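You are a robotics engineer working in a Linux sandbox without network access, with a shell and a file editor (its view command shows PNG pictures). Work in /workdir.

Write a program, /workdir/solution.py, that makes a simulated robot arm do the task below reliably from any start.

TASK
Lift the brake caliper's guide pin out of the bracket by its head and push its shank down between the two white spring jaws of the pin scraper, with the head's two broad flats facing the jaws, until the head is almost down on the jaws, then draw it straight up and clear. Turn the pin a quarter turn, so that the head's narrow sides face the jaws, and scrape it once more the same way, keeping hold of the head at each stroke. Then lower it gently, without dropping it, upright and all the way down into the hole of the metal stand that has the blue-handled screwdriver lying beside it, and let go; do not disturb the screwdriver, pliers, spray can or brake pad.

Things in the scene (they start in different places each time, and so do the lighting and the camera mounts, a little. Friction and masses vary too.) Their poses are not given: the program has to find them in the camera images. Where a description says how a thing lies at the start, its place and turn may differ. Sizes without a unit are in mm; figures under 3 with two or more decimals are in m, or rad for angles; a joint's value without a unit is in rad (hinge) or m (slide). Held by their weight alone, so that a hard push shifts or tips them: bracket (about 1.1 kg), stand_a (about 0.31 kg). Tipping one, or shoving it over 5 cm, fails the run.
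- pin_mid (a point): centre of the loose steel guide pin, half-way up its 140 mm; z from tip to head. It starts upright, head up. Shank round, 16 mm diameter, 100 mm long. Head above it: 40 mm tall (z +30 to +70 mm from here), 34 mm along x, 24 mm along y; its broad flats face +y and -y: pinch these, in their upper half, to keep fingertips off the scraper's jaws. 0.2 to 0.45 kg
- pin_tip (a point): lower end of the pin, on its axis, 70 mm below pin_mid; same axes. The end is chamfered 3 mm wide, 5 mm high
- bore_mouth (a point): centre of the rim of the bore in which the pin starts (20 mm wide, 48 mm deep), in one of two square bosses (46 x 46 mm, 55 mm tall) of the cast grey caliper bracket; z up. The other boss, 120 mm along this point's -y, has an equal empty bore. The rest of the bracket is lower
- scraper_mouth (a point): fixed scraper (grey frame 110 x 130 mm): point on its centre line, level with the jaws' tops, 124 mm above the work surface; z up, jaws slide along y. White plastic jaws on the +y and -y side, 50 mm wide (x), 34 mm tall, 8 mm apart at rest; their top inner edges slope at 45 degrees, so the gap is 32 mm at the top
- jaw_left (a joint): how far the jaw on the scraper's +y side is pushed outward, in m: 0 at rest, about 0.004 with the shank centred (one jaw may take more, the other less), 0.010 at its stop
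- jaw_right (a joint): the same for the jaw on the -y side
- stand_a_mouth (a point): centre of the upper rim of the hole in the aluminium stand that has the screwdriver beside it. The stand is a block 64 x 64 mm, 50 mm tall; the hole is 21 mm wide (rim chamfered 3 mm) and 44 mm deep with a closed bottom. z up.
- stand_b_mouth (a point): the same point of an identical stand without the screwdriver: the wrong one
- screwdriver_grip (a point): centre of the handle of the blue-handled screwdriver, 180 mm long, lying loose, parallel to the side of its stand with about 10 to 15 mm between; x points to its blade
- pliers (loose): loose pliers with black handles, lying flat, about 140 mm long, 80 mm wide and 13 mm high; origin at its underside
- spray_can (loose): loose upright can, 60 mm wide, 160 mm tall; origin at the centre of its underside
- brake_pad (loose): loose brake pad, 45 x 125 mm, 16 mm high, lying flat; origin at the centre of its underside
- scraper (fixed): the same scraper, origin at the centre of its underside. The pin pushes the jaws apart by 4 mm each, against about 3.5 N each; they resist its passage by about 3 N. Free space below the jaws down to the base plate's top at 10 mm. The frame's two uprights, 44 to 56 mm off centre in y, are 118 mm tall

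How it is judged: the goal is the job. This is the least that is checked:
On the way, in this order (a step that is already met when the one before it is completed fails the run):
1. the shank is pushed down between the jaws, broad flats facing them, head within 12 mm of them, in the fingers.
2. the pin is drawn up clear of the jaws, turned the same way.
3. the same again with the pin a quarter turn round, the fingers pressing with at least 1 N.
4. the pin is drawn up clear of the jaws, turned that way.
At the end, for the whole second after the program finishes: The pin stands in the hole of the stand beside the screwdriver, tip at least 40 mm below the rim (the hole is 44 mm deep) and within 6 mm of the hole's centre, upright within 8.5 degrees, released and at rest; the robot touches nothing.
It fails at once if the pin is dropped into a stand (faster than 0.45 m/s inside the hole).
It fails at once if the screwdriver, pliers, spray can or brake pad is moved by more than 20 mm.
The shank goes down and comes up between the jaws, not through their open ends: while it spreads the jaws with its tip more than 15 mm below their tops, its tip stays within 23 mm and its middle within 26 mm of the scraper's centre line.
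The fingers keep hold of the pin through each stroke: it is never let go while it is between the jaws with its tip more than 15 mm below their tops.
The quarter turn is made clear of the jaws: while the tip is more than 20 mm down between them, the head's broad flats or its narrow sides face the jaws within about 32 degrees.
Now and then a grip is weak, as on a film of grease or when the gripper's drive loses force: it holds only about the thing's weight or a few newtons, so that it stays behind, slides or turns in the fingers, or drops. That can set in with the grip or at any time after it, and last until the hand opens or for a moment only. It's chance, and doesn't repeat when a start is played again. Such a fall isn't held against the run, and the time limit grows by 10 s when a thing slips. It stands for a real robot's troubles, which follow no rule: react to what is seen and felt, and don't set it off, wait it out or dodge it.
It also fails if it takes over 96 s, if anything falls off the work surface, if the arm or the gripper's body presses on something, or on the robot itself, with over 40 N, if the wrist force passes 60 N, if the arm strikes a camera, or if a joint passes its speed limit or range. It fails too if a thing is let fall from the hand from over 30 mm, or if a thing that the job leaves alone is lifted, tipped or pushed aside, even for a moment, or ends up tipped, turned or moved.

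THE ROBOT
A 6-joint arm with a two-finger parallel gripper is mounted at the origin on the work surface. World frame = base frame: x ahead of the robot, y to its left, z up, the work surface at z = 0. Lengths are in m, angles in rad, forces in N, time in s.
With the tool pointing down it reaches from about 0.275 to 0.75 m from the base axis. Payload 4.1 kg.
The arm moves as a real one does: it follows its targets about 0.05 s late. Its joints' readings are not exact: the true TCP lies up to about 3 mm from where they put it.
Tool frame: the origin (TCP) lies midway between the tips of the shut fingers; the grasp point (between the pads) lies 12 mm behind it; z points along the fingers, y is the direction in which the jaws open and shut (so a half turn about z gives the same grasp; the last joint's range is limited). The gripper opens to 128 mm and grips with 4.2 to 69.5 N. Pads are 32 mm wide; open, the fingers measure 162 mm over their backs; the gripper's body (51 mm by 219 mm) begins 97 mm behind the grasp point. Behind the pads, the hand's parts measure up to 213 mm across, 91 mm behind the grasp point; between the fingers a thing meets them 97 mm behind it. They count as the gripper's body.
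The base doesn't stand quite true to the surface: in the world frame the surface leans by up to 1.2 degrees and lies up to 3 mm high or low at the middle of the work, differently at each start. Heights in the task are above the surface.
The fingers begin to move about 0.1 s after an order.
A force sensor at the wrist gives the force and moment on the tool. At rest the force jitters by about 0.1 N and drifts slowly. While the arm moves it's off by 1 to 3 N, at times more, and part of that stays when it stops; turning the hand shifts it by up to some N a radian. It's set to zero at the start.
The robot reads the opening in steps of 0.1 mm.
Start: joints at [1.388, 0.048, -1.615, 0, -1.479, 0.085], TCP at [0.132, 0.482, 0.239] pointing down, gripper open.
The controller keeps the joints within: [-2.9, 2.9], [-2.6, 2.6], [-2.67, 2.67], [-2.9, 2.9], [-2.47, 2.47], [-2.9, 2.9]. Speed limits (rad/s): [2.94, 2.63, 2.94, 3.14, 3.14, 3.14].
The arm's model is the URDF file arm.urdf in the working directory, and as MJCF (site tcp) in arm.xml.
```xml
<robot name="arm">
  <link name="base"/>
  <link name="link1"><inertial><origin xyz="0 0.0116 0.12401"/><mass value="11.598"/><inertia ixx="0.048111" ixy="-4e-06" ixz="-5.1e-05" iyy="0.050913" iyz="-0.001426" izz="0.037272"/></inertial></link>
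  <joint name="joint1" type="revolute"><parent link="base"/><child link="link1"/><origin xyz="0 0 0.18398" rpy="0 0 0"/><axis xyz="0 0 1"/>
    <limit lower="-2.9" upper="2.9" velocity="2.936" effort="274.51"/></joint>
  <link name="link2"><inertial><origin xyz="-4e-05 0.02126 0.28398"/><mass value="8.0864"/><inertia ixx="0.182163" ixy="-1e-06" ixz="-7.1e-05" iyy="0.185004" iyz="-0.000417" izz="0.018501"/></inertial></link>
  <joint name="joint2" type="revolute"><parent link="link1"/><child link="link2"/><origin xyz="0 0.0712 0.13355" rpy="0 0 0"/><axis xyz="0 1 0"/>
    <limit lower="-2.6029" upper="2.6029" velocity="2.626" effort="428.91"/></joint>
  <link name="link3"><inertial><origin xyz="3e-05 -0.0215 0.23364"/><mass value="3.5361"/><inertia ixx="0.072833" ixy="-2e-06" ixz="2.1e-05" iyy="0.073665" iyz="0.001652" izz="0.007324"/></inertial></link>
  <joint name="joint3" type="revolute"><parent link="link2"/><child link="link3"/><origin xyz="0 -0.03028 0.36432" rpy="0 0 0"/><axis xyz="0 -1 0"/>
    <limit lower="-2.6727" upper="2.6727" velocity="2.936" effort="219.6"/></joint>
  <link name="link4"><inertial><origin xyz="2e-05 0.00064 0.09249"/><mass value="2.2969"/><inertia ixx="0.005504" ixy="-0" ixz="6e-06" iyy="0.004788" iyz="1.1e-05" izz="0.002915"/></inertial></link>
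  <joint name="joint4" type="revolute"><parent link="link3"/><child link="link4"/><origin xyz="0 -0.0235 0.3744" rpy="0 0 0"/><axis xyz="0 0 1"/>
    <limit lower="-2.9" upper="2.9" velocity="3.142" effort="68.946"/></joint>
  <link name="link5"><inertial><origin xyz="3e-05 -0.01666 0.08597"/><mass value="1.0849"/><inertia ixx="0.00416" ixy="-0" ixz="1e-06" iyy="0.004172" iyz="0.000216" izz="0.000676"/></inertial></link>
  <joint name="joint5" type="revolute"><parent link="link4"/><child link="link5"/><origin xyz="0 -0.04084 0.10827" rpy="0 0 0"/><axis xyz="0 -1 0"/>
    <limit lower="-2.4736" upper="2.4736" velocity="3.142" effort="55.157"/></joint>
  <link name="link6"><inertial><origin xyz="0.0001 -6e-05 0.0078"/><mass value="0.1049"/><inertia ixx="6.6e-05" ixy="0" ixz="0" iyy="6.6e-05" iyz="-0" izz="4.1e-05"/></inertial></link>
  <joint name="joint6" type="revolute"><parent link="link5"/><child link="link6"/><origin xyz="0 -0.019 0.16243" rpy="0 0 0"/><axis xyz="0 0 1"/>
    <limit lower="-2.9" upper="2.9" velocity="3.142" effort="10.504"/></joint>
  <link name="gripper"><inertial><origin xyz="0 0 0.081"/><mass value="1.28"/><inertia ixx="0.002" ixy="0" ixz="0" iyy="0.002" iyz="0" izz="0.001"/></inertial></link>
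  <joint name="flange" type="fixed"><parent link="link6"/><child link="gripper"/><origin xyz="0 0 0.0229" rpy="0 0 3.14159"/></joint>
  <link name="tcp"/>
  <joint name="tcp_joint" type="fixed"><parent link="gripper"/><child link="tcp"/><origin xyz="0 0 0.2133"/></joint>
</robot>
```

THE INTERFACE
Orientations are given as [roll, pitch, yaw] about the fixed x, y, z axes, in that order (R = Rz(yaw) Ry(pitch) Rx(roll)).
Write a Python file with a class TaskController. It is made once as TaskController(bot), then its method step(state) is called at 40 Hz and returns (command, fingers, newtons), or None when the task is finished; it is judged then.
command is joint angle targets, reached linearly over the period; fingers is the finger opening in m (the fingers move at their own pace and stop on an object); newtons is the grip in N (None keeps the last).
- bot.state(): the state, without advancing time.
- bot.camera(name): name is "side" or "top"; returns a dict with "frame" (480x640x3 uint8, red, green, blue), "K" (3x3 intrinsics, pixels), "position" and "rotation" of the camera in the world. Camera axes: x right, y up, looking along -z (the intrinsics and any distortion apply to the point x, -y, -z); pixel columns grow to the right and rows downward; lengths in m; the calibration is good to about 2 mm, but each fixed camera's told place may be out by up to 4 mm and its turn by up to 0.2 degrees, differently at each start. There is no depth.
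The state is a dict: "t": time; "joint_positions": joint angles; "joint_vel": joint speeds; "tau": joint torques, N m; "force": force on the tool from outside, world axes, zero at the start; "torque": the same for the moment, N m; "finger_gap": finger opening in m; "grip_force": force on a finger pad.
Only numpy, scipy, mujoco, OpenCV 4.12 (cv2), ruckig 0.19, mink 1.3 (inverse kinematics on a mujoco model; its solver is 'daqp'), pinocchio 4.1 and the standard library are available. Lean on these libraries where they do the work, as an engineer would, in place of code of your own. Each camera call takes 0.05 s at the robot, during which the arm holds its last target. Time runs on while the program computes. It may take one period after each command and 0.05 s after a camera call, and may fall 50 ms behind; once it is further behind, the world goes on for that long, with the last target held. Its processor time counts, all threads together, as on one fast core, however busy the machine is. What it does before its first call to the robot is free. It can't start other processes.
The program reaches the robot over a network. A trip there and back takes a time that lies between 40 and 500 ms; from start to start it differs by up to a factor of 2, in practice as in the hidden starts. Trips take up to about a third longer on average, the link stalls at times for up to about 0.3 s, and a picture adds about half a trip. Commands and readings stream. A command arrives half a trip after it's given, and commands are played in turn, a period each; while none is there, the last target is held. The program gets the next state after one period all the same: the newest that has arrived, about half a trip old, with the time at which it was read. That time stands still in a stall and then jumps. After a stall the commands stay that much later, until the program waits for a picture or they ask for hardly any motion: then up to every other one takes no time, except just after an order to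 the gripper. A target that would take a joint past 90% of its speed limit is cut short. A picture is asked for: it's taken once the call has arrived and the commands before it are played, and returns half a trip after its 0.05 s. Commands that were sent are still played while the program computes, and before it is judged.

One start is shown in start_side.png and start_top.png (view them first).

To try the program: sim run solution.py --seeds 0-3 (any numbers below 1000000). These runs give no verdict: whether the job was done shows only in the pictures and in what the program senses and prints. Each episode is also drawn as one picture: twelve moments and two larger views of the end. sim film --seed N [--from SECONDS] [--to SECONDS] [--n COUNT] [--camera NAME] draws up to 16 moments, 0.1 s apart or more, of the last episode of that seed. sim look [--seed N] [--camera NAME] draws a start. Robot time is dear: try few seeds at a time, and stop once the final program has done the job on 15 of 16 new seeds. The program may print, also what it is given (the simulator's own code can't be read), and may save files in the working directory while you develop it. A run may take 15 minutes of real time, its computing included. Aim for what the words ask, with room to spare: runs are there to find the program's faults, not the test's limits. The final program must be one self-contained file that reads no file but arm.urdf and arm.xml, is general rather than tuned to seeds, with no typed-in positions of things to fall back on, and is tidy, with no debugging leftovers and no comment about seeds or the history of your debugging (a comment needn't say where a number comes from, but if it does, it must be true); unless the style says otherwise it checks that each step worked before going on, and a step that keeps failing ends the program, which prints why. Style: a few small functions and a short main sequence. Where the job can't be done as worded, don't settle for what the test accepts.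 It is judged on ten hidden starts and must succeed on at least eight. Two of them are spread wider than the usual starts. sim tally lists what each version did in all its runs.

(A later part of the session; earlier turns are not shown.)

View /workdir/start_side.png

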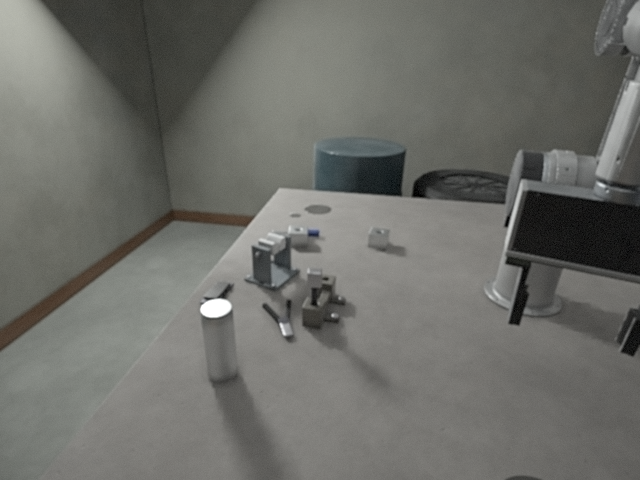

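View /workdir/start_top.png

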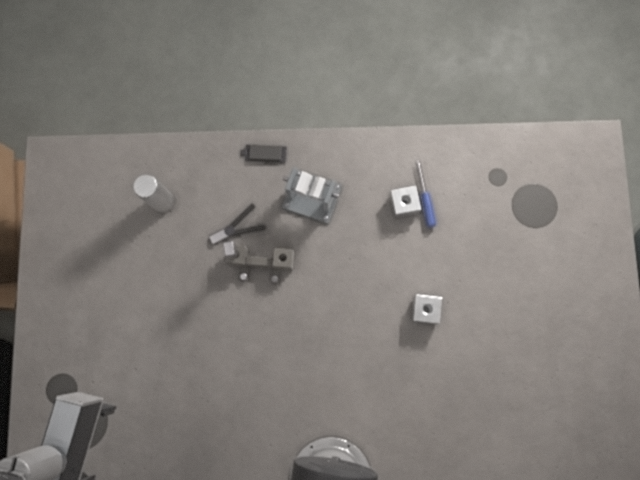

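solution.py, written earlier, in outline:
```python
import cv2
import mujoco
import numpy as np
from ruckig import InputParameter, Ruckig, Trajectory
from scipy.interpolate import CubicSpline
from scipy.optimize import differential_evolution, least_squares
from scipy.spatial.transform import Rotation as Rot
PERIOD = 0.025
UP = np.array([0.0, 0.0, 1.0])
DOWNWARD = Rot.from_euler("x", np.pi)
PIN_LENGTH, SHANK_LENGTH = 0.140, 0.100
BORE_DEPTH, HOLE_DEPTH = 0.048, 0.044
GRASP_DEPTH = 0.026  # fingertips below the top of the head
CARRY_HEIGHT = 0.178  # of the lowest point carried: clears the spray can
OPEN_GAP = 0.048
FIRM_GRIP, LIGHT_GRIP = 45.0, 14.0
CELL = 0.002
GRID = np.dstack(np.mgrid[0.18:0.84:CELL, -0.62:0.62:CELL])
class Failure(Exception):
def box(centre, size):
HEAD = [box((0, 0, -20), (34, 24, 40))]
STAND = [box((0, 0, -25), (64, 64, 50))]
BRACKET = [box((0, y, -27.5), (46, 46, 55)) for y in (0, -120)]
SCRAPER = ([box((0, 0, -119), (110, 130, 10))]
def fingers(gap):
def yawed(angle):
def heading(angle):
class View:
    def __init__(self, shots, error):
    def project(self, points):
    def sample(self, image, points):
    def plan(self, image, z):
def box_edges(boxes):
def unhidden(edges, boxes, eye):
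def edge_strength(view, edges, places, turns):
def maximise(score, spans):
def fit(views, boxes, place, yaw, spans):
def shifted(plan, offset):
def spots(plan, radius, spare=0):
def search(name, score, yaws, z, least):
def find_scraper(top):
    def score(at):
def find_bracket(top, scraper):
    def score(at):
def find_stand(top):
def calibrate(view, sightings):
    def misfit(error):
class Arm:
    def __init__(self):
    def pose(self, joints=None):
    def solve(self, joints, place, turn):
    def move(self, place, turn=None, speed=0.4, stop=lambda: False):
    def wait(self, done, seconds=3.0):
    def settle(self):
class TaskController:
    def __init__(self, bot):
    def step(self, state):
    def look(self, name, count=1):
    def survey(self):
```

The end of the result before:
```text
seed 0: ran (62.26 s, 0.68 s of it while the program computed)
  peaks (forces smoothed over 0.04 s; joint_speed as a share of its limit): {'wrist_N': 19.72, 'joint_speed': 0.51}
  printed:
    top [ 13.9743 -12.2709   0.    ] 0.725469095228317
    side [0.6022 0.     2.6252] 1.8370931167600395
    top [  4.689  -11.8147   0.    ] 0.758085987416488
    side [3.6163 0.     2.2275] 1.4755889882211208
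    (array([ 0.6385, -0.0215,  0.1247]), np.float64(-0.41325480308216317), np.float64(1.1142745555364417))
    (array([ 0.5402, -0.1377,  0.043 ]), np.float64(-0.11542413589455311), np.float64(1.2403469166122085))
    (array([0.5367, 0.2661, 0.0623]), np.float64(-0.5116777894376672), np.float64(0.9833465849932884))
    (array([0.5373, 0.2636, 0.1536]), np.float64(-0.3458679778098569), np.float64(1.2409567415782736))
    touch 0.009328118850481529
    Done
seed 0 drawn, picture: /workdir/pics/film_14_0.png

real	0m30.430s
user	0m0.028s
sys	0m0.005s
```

```bash
cd /workdir; cat > tools.py <<'E'
from solution import *
import pickle
np.set_printoptions(precision=3,suppress=True,linewidth=200)
def load(s): return pickle.load(open(f'data/r{s}.pkl','rb'))
def overlay(v, items, centre, half=45, k=5):
    uv=v.project(centre); o=np.round(uv).astype(int)-half
    im=cv2.resize(cv2.getRectSubPix(v.rgb[...,::-1].astype('uint8').copy(),(2*half+1,)*2,tuple(map(float,o+half))),None,fx=k,fy=k,interpolation=cv2.INTER_CUBIC)
    for n,(boxes,p,R) in enumerate(items):
        if not isinstance(R,Rot): R=Rot.from_euler('z',R)
        P=boxes if isinstance(boxes,np.ndarray) else unhidden(box_edges(boxes),boxes,R.inv().apply(v.place-p))
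        for u in (v.project(p+R.apply(P[:,0]))-o+.5)*k: cv2.circle(im,(int(u[0]),int(u[1])),1,[(0,0,255),(0,255,0)][n%2],-1)
    return im
def trace(s,t0,t1,n=8):
    a=Arm()
    for st,q,g,f in load(s)['log'][::n]:
        if t0<=st['t']<=t1: print('%.2f'%st['t'],(a.pose(st['joint_positions'])[0]*1000).round(1),'cmd %.1f'%(a.pose(q)[0][2]*1000),st['force'].round(1),st['torque'].round(2),'gap %.1f grip %.1f'%(st['finger_gap']*1000,st['grip_force']),g,f)
E
python3 - <<'E'
from tools import *
d=load(0);a=Arm();ims=[]
for p in d['pics'][2:6]:
    v=View(p['shots'],np.zeros(6)); P,R=a.pose(p['q']); print(p['st']['t'],P,p['st']['finger_gap']); ims.append(overlay(v,[(fingers(.048),P,R)],P,30,8))
cv2.imwrite('v.png',np.hstack(ims))
trace(0,17,70,12)
E
```

View /workdir/v.png

View /workdir/pics/film_14_0.png

```text
7.275 [ 0.35 -0.42  0.2 ] 0.047978
11.9583 [ 0.35 -0.05  0.2 ] 0.047978
16.675 [0.35 0.36 0.2 ] 0.047978
16.675 [0.35 0.36 0.2 ] 0.047978
18.01 [349.9 358.7 201.8] cmd 200.0 [-0.6  0.1 -0.1] [-0.    0.02  0.01] gap 48.0 grip 0.0 0.048 45.0
18.32 [352.6 357.6 201.2] cmd 199.0 [-0.7  0.7  1. ] [0.03 0.08 0.02] gap 48.0 grip 0.0 0.048 45.0
18.63 [377.5 345.1 199.3] cmd 197.1 [-3.   2.7 -0.9] [0.13 0.22 0.01] gap 48.0 grip 0.0 0.048 45.0
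18.93 [432.1 317.5 198.3] cmd 195.2 [ 1.2  1.4 -1.6] [-0.01 -0.03 -0.  ] gap 48.0 grip 0.0 0.048 45.0
19.23 [487.3 288.7 196.1] cmd 193.8 [-1.9 -0.2  0.5] [-0.02 -0.02  0.  ] gap 48.0 grip 0.0 0.048 45.0
19.53 [531.9 266.  193.6] cmd 193.1 [ 0.8 -1.9 -0.1] [-0.06 -0.1  -0.01] gap 48.0 grip 0.0 0.048 45.0
19.83 [537.6 262.7 193.4] cmd 167.3 [ 0.1 -1.7  0.2] [-0.07  0.02 -0.  ] gap 48.0 grip 0.0 0.048 45.0
20.10 [536.7 263.2 170.7] cmd 137.4 [ 1.4 -2.8 -0.5] [-0.06 -0.02 -0.01] gap 48.0 grip 0.0 0.048 45.0
20.42 [537.2 263.6 138.3] cmd 127.6 [ 1.3 -1.   0. ] [-0.04 -0.05 -0.02] gap 48.0 grip 0.0 0.048 45.0
20.73 [536.6 263.4 126.4] cmd 127.6 [ 0.6 -1.2 -0.7] [-0.05 -0.04 -0.02] gap 48.0 grip 0.0 0.048 45.0
21.02 [537.8 264.1 128.4] cmd 127.6 [ 0.6 -1.3 -0.2] [-0.04 -0.   -0.02] gap 48.0 grip 0.0 0.048 45.0
21.30 [537.8 264.  128.4] cmd 127.6 [ 0.6 -1.2 -0.2] [-0.05 -0.03 -0.01] gap 48.0 grip 0.0 0.048 45.0
21.62 [537.8 264.1 128.4] cmd 127.6 [ 0.6 -1.3 -0.2] [-0.04 -0.01 -0.02] gap 48.0 grip 0.0 0.048 45.0
21.89 [537.8 264.1 128.4] cmd 127.6 [ 0.5 -1.3 -0.3] [-0.03 -0.03 -0.01] gap 48.0 grip 0.0 0.048 45.0
22.15 [537.8 263.9 128.4] cmd 127.6 [ 0.5 -1.2 -0.3] [-0.03 -0.01 -0.01] gap 48.0 grip 0.0 0.048 45.0
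22.52 [537.9 263.9 128.4] cmd 127.6 [ 0.6 -1.1 -0.2] [-0.03 -0.02 -0.  ] gap 48.0 grip 0.0 0.048 45.0
22.79 [537.8 264.  128.4] cmd 127.6 [ 0.6 -1.2 -0.3] [-0.04 -0.01 -0.03] gap 48.0 grip 0.0 0.048 45.0
23.10 [537.8 264.  128.4] cmd 127.6 [ 0.6 -1.2 -0.2] [-0.05 -0.02 -0.02] gap 48.0 grip 0.0 0.048 45.0
23.42 [537.8 263.9 128.4] cmd 127.6 [ 0.5 -1.2 -0.2] [-0.03 -0.03 -0.01] gap 48.0 grip 0.0 0 45.0
23.73 [537.8 263.9 128.4] cmd 127.6 [-2.6 -4.   0.8] [-0.36  0.33 -0.  ] gap 39.5 grip 0.1 0 45.0
24.03 [537.7 263.6 128.4] cmd 128.2 [-0.8 -4.1  2.2] [-0.97  0.43 -0.03] gap 24.4 grip 44.1 0 45.0
24.32 [537.7 263.6 128.4] cmd 163.2 [-0.7 -4.   2.3] [-0.98  0.42 -0.03] gap 24.4 grip 44.1 0 45.0
24.59 [535.8 262.6 133. ] cmd 208.2 [ 2.1 -0.5 -5.6] [ 0.23 -0.48 -0.01] gap 24.3 grip 43.3 0 45.0
24.93 [538.6 264.2 188.2] cmd 253.2 [ 0.7 -0.9 -4.5] [-0.01 -0.01 -0.02] gap 24.3 grip 43.5 0 45.0
25.23 [537.4 263.5 231.9] cmd 290.8 [ 2.  -3.2 -3.7] [-0.02 -0.02 -0.01] gap 24.3 grip 43.5 0 45.0
25.53 [537.5 263.5 277.3] cmd 292.0 [ 1.2 -2.5 -4.9] [-0.05  0.   -0.01] gap 24.3 grip 43.5 0 45.0
25.78 [538.9 264.4 294.8] cmd 292.0 [ 1.  -0.6 -3.3] [ 0.   -0.05 -0.  ] gap 24.3 grip 43.5 0 45.0
26.12 [536.  262.8 289.9] cmd 292.0 [ 1.  -1.4 -3.7] [-0.01 -0.04 -0.03] gap 24.3 grip 43.5 0 45.0
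26.42 [536.  262.9 289.9] cmd 292.0 [ 1.  -1.4 -3.9] [-0.02 -0.02 -0.01] gap 24.3 grip 43.5 0 45.0
26.72 [536.  262.9 289.9] cmd 292.0 [ 1.  -1.4 -3.9] [-0.01 -0.03 -0.02] gap 24.3 grip 43.5 0 45.0
26.92 [536.  262.9 289.9] cmd 292.0 [ 1.  -1.4 -3.9] [-0.02 -0.02 -0.01] gap 24.3 grip 43.5 0 45.0
27.31 [536.  262.9 289.9] cmd 292.0 [ 0.9 -1.5 -3.9] [-0.01 -0.03 -0.03] gap 24.3 grip 43.5 0 45.0
27.61 [536.  262.9 289.9] cmd 292.0 [ 0.9 -1.5 -3.9] [-0.01 -0.02 -0.02] gap 24.3 grip 43.5 0 45.0
27.93 [536.  262.9 289.9] cmd 292.0 [ 0.9 -1.5 -3.9] [-0.02 -0.02 -0.02] gap 24.3 grip 43.5 0 45.0
28.23 [536.  262.9 289.9] cmd 292.0 [ 1.  -1.5 -4. ] [-0.02 -0.03 -0.  ] gap 24.3 grip 43.5 0 45.0
29.07 [536.  262.9 289.9] cmd 292.0 [ 0.9 -1.5 -3.9] [-0.01 -0.04 -0.01] gap 24.3 grip 43.5 0 45.0
29.36 [542.2 248.  290.7] cmd 292.0 [-0.4  0.2 -3.5] [ 0.26  0.07 -0.01] gap 24.3 grip 43.5 0 45.0
29.67 [573.6 157.4 292.2] cmd 292.0 [ 0.4 -0.7 -6.3] [ 0.01 -0.03 -0.  ] gap 24.3 grip 43.5 0 45.0
29.95 [609.3  55.4 293. ] cmd 292.0 [ 1.4  0.1 -5.8] [-0.07 -0.04  0.  ] gap 24.3 grip 43.5 0 45.0
30.15 [631.3  -5.  291.5] cmd 290.7 [-0.  -3.4 -3.7] [-0.26 -0.1  -0.01] gap 24.3 grip 43.5 0 45.0
30.54 [637.5 -20.2 292.7] cmd 264.5 [ 0.9 -1.3 -3.4] [-0.01 -0.06 -0.03] gap 24.3 grip 43.5 0 45.0
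30.85 [636.9 -20.6 266.3] cmd 263.7 [ 0.7 -0.4 -5.6] [-0.03  0.02 -0.01] gap 24.3 grip 43.5 0 45.0
31.15 [639.6 -21.3 265.2] cmd 263.7 [ 1.2 -1.3 -3.4] [-0.01 -0.08 -0.01] gap 24.3 grip 43.5 0 45.0
31.46 [639.7 -21.4 265.3] cmd 263.7 [ 0.9 -1.3 -4.3] [-0.01 -0.02 -0.01] gap 24.3 grip 43.5 0 45.0
31.73 [639.7 -21.4 265.3] cmd 263.7 [ 1.  -1.4 -4.4] [-0.02 -0.02 -0.01] gap 24.3 grip 43.5 0 45.0
32.07 [639.7 -21.4 265.3] cmd 263.7 [ 1.1 -1.3 -4.3] [-0.02 -0.01 -0.01] gap 24.3 grip 43.5 0 45.0
32.34 [639.7 -21.4 265.2] cmd 263.7 [ 1.  -1.3 -4.3] [-0.02 -0.02  0.  ] gap 24.3 grip 43.5 0 45.0
32.67 [639.7 -21.4 265.1] cmd 263.7 [ 1.  -1.2 -4.3] [-0.02 -0.02 -0.  ] gap 24.3 grip 43.5 0 45.0
32.97 [639.7 -21.4 265.1] cmd 263.7 [ 0.9 -1.3 -4.3] [-0.02 -0.01 -0.01] gap 24.3 grip 43.5 0 45.0
33.26 [639.6 -21.4 265.1] cmd 263.7 [ 1.  -1.3 -4.2] [-0.02 -0.01 -0.01] gap 24.3 grip 43.5 0 45.0
33.54 [639.7 -21.4 265.1] cmd 263.7 [ 0.9 -1.2 -4.3] [-0.01 -0.01 -0.02] gap 24.3 grip 43.5 0 45.0
34.12 [639.7 -21.4 265.1] cmd 256.9 [ 1.  -1.3 -4.2] [-0.01 -0.01 -0.03] gap 24.3 grip 43.5 0 45.0
34.39 [640.2 -21.4 258.8] cmd 238.9 [ 0.3 -1.9 -3.9] [-0.03 -0.08 -0.01] gap 24.3 grip 43.5 0 45.0
34.73 [638.9 -21.4 245.6] cmd 220.9 [ 1.3 -1.5 -2.7] [-0.01 -0.05 -0.02] gap 24.3 grip 43.5 0 45.0
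35.05 [638.2 -21.6 226.4] cmd 202.9 [ 1.  -1.3  2.5] [ 0.08  0.01 -0.01] gap 24.3 grip 43.5 0 45.0
35.36 [638.4 -21.5 207.4] cmd 184.9 [ 0.9 -1.4 -1.2] [ 0.06 -0.09 -0.02] gap 24.3 grip 43.4 0 45.0
35.62 [638.4 -21.6 191.6] cmd 166.9 [ 1.  -1.7 -1.5] [-0.08  0.   -0.01] gap 24.3 grip 43.5 0 45.0
35.93 [638.3 -21.6 173. ] cmd 148.9 [-0.1 -2.4 -1.5] [-0.34  0.1  -0.02] gap 24.3 grip 43.5 0 45.0
36.23 [638.4 -21.7 155.1] cmd 143.7 [-0.6 -3.4 -2.8] [-0.49  0.16 -0.02] gap 24.3 grip 43.6 0 45.0
36.54 [637.4 -21.7 141.9] cmd 143.7 [ 0.2 -3.5 -4.8] [-0.55  0.13 -0.01] gap 24.3 grip 43.5 0 45.0
36.85 [638.3 -21.7 143.2] cmd 143.7 [-1.1 -3.4 -5.4] [-0.53  0.43 -0.03] gap 24.3 grip 43.6 0 45.0
37.48 [638.4 -21.7 143.7] cmd 162.5 [-0.1 -3.8 -6.5] [-0.58  0.26 -0.04] gap 24.3 grip 43.6 0 45.0
37.78 [639.8 -21.6 166.8] cmd 192.4 [ 0.7 -3.  -5.6] [-0.47  0.14 -0.03] gap 24.3 grip 43.6 0 45.0
38.08 [638.7 -21.5 194.2] cmd 222.4 [ 0.7 -1.5 -5.4] [-0.05  0.01 -0.03] gap 24.3 grip 43.4 0 45.0
38.38 [638.6 -21.3 224.8] cmd 252.4 [ 0.7 -1.8 -4.7] [ 0.07 -0.05 -0.03] gap 24.3 grip 43.4 0 45.0
38.69 [638.5 -21.4 255.7] cmd 263.7 [ 1.4 -1.8 -5.1] [-0.02  0.   -0.01] gap 24.3 grip 43.5 0 45.0
38.98 [638.6 -21.4 264.3] cmd 263.7 [ 1.1 -0.4 -4.3] [-0.01  0.01 -0.  ] gap 24.3 grip 43.5 0 45.0
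39.29 [637.6 -21.3 262.6] cmd 263.7 [ 0.8 -1.1 -4.2] [-0.02 -0.03 -0.03] gap 24.3 grip 43.5 0 45.0
39.58 [637.6 -21.4 262.6] cmd 263.7 [ 0.4 -0.4 -4.5] [-0.01 -0.01  0.01] gap 24.3 grip 43.5 0 45.0
39.88 [637.6 -21.4 262.6] cmd 263.7 [ 1.3 -1.3 -3.9] [ 0.01 -0.01 -0.01] gap 24.3 grip 43.5 0 45.0
40.18 [637.6 -21.4 262.6] cmd 263.7 [ 0.6  0.1 -4. ] [0.02 0.01 0.01] gap 24.3 grip 43.5 0 45.0
40.48 [637.8 -21.3 262.9] cmd 263.7 [ 0.2  0.3 -4. ] [0.01 0.   0.01] gap 24.3 grip 43.5 0 45.0
41.09 [638.4 -21.4 263.5] cmd 261.2 [-0.   0.3 -3.8] [0.01 0.   0.01] gap 24.3 grip 43.5 0 45.0
41.38 [639.8 -21.4 261.2] cmd 243.4 [ 0.1 -0.1 -3. ] [-0.01 -0.05 -0.  ] gap 24.3 grip 43.5 0 45.0
41.70 [637.8 -21.5 239.2] cmd 225.4 [ 0.8 -0.1 -3.4] [-0.06 -0.01 -0.01] gap 24.3 grip 43.5 0 45.0
41.98 [638.9 -22.3 226. ] cmd 207.4 [-1.3 -5.3  3.3] [-1.67  0.42 -0.02] gap 24.1 grip 44.0 0 45.0
42.29 [638.2 -21.9 205.4] cmd 189.4 [-1.3 -5.  -1.8] [-1.57  0.67 -0.01] gap 24.1 grip 43.9 0 45.0
42.58 [638.1 -22.  188.5] cmd 171.4 [-3.  -6.  -2.1] [-1.79  0.75 -0.02] gap 24.1 grip 43.9 0 45.0
42.88 [637.9 -22.2 170. ] cmd 153.4 [-3.2 -7.3 -1.6] [-2.32  0.98 -0.03] gap 24.1 grip 43.9 0 45.0
43.20 [637.5 -22.9 151. ] cmd 143.7 [ -4.6 -10.7   0.1] [-3.06  1.33 -0.03] gap 24.1 grip 43.9 0 45.0
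43.49 [636.7 -23.2 141.9] cmd 143.7 [ -5.  -10.9  -3. ] [-2.91  1.33  0.  ] gap 24.1 grip 43.9 0 45.0
43.80 [636.7 -23.3 141.9] cmd 143.7 [ -5.5 -10.8  -3.3] [-2.9   1.4  -0.01] gap 24.1 grip 43.8 0 45.0
44.09 [636.7 -23.2 141.9] cmd 143.7 [ -5.3 -10.8  -3.4] [-2.9   1.4   0.01] gap 24.1 grip 43.8 0 45.0
44.40 [636.7 -23.2 141.9] cmd 143.7 [ -5.3 -10.9  -3.4] [-2.89  1.38  0.01] gap 24.1 grip 43.8 0 45.0
44.69 [636.7 -23.2 141.9] cmd 143.7 [ -5.4 -10.9  -3.4] [-2.9   1.39  0.  ] gap 24.1 grip 43.8 0 45.0
44.99 [636.7 -23.2 141.9] cmd 143.7 [ -5.4 -10.9  -3.4] [-2.91  1.4  -0.  ] gap 24.1 grip 43.8 0 45.0
45.29 [636.7 -23.2 141.9] cmd 143.7 [ -5.5 -10.9  -3.4] [-2.89  1.41  0.01] gap 24.1 grip 43.8 0 45.0
45.56 [636.7 -23.2 142. ] cmd 143.7 [ -5.4 -11.   -3.4] [-2.93  1.39  0.01] gap 24.1 grip 43.8 0 45.0
45.88 [636.7 -23.2 141.9] cmd 143.7 [ -5.4 -10.9  -3.4] [-2.91  1.39  0.01] gap 24.1 grip 43.8 0 45.0
46.48 [636.7 -23.2 141.9] cmd 143.8 [ -5.4 -10.9  -3.5] [-2.91  1.39  0.  ] gap 24.1 grip 43.8 0 45.0
46.82 [636.6 -23.2 142.1] cmd 167.5 [ -3.6 -10.6  -7.1] [-2.82  0.87 -0.03] gap 24.1 grip 43.9 0 45.0
47.08 [637.1 -22.6 164.9] cmd 197.4 [-3.5 -6.1 -3.8] [-1.68  0.73  0.01] gap 24.1 grip 43.9 0 45.0
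47.42 [637.7 -22.4 199.7] cmd 227.4 [-1.3 -3.7 -5.6] [-1.24  0.58 -0.02] gap 24.1 grip 43.9 0 45.0
47.73 [638.3 -21.8 230.1] cmd 257.2 [-0.9 -2.7 -3. ] [-1.18  0.51 -0.01] gap 24.1 grip 44.0 0 45.0
48.02 [639.  -20.4 260.6] cmd 266.3 [ 0.1  0.9 -2.2] [-0.02  0.06 -0.01] gap 24.1 grip 43.9 0 45.0
48.32 [635.9 -20.9 267. ] cmd 291.7 [-0.5 -0.3 -6.3] [-0.01  0.09 -0.01] gap 24.1 grip 43.9 0 45.0
48.62 [641.7 -21.1 296.1] cmd 292.0 [ 1.2 -0.6 -2.9] [ 0.03 -0.08 -0.  ] gap 24.1 grip 43.9 0 45.0
48.90 [631.4 -28.6 288.5] cmd 292.0 [ 1.5  0.5 -4.6] [ 0.14 -0.11  0.02] gap 24.1 grip 43.9 0 45.0
49.22 [589.1 -77.5 289.8] cmd 292.0 [-0.6  3.1 -4.8] [-0.   -0.02 -0.02] gap 24.1 grip 43.9 0 45.0
49.51 [ 549.5 -124.5  291.4] cmd 292.0 [-0.7 -3.3 -3.5] [-0.13  0.09 -0.01] gap 24.1 grip 43.9 0 45.0
49.81 [ 538.5 -138.6  291.7] cmd 292.0 [ 0.9 -1.2 -4. ] [-0.02 -0.02 -0.03] gap 24.1 grip 43.9 0 45.0
50.12 [ 540.2 -137.6  291.2] cmd 292.0 [ 1.1 -0.8 -4. ] [ 0.   -0.02 -0.02] gap 24.1 grip 43.9 0 45.0
50.42 [ 540.3 -137.6  291.1] cmd 292.0 [ 0.9 -0.9 -4.1] [ 0.01 -0.02  0.  ] gap 24.1 grip 43.9 0 45.0
50.73 [ 540.3 -137.5  291.1] cmd 292.0 [ 0.8 -0.8 -3.8] [-0.02 -0.03  0.  ] gap 24.1 grip 43.9 0 45.0
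51.02 [ 540.4 -137.6  291.1] cmd 292.0 [ 1.  -0.8 -4. ] [-0.02 -0.02 -0.02] gap 24.1 grip 43.9 0 45.0
51.33 [ 540.3 -137.5  291.1] cmd 292.0 [ 0.8 -0.8 -4. ] [-0.02 -0.01 -0.02] gap 24.1 grip 43.9 0 45.0
51.62 [ 540.4 -137.5  291.1] cmd 292.0 [ 0.9 -0.8 -4. ] [-0.   -0.03 -0.02] gap 24.1 grip 43.9 0 45.0
51.91 [ 540.4 -137.5  291.1] cmd 292.0 [ 0.8 -0.7 -4. ] [-0.02 -0.02 -0.01] gap 24.1 grip 43.9 0 45.0
52.23 [ 540.3 -137.5  291.1] cmd 292.0 [ 0.9 -0.7 -4.2] [ 0.01 -0.02 -0.01] gap 24.1 grip 43.9 0 45.0
52.52 [ 540.4 -137.5  291.1] cmd 292.0 [ 0.8 -0.9 -4.1] [-0.   -0.01 -0.01] gap 24.1 grip 43.9 0 45.0
53.07 [ 540.4 -137.5  291.1] cmd 268.8 [ 1.  -0.7 -4.1] [-0.01 -0.01 -0.01] gap 24.1 grip 43.9 0 45.0
53.41 [ 542.7 -137.9  258.4] cmd 189.7 [-0.1 -0.4 -1.5] [-0.02 -0.01  0.  ] gap 24.1 grip 43.9 0 45.0
53.71 [ 536.4 -136.8  176.5] cmd 169.0 [ 0.4  0.8 -6.7] [-0.01  0.01 -0.01] gap 24.1 grip 43.9 0 14.0
53.97 [ 540.8 -137.5  168.8] cmd 169.0 [ 1.2 -1.  -4.4] [-0.03 -0.04 -0.01] gap 24.3 grip 13.7 0 14.0
54.27 [ 541.3 -137.6  169.9] cmd 169.0 [ 0.9 -0.8 -4. ] [-0.01 -0.01 -0.01] gap 24.3 grip 13.7 0 14.0
54.61 [ 541.1 -137.7  169.9] cmd 169.0 [ 0.9 -0.8 -4. ] [-0.03 -0.02 -0.01] gap 24.3 grip 13.7 0 14.0
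54.89 [ 541.  -137.8  169.9] cmd 169.0 [ 0.9 -0.8 -4. ] [ 0.   -0.02 -0.01] gap 24.3 grip 13.7 0 14.0
55.21 [ 541.  -137.8  169.9] cmd 169.0 [ 0.8 -0.8 -4.1] [-0.01  0.    0.  ] gap 24.3 grip 13.7 0 14.0
55.50 [ 541.  -137.8  169.9] cmd 169.0 [ 0.8 -0.8 -4.1] [-0.02 -0.01 -0.01] gap 24.3 grip 13.7 0 14.0
55.81 [ 541.  -137.8  169.9] cmd 169.0 [ 0.8 -0.7 -4.1] [-0.02 -0.02 -0.02] gap 24.3 grip 13.7 0 14.0
56.10 [ 541.  -137.8  169.9] cmd 169.0 [ 0.7 -0.6 -4.1] [-0.02 -0.02 -0.01] gap 24.3 grip 13.7 0 14.0
56.40 [ 541.  -137.8  169.9] cmd 169.0 [ 0.7 -0.8 -4.1] [-0.02 -0.01 -0.  ] gap 24.3 grip 13.7 0 14.0
56.70 [ 541.  -137.8  169.9] cmd 169.0 [ 0.7 -0.7 -4. ] [-0.02 -0.   -0.01] gap 24.3 grip 13.7 0 14.0
57.31 [ 541.  -137.8  169.6] cmd 162.3 [ 0.5 -1.4 -3.4] [-0.02  0.04 -0.01] gap 24.3 grip 13.7 0 14.0
57.61 [ 540.7 -138.2  161.6] cmd 159.2 [ 1.6 -2.6 -4. ] [-0.43 -0.28 -0.01] gap 24.1 grip 13.9 0 14.0
57.89 [ 539.6 -137.8  158.2] cmd 159.2 [ 1.3 -1.2 -4.1] [-0.12 -0.11 -0.02] gap 24.1 grip 13.8 0 14.0
58.17 [ 540.1 -137.8  158.8] cmd 159.2 [ 0.6 -0.7 -4. ] [-0.01 -0.01  0.01] gap 24.1 grip 13.8 0.048 14.0
58.49 [ 540.6 -137.8  159.7] cmd 159.2 [ 0.8 -0.7  0.1] [-0.03 -0.04 -0.01] gap 44.8 grip 0.0 0.048 14.0
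58.80 [ 540.7 -137.9  159.8] cmd 166.2 [ 0.9 -0.7  0. ] [-0.03 -0.04 -0.  ] gap 48.0 grip 0.0 0.048 14.0
59.11 [ 537.6 -137.3  170.6] cmd 238.6 [ 0.3 -1.  -1.4] [-0.04 -0.02 -0.  ] gap 48.0 grip 0.0 0.048 14.0
59.41 [ 540.2 -137.8  253.5] cmd 291.0 [ 1.  -0.4  1.8] [-0.01 -0.01 -0.02] gap 48.0 grip 0.0 0.048 14.0
59.68 [ 541.7 -138.1  294.3] cmd 292.0 [ 1.4 -0.1  0.8] [-0.02 -0.02 -0.01] gap 48.0 grip 0.0 0.048 14.0
60.01 [ 539.1 -137.6  290. ] cmd 292.0 [ 1.2 -0.8 -0.1] [-0.04 -0.06 -0.03] gap 48.0 grip 0.0 0.048 14.0
60.27 [ 540.1 -137.8  291.3] cmd 292.0 [ 0.9 -0.7  0.1] [-0.01 -0.04 -0.02] gap 48.0 grip 0.0 0.048 14.0
```

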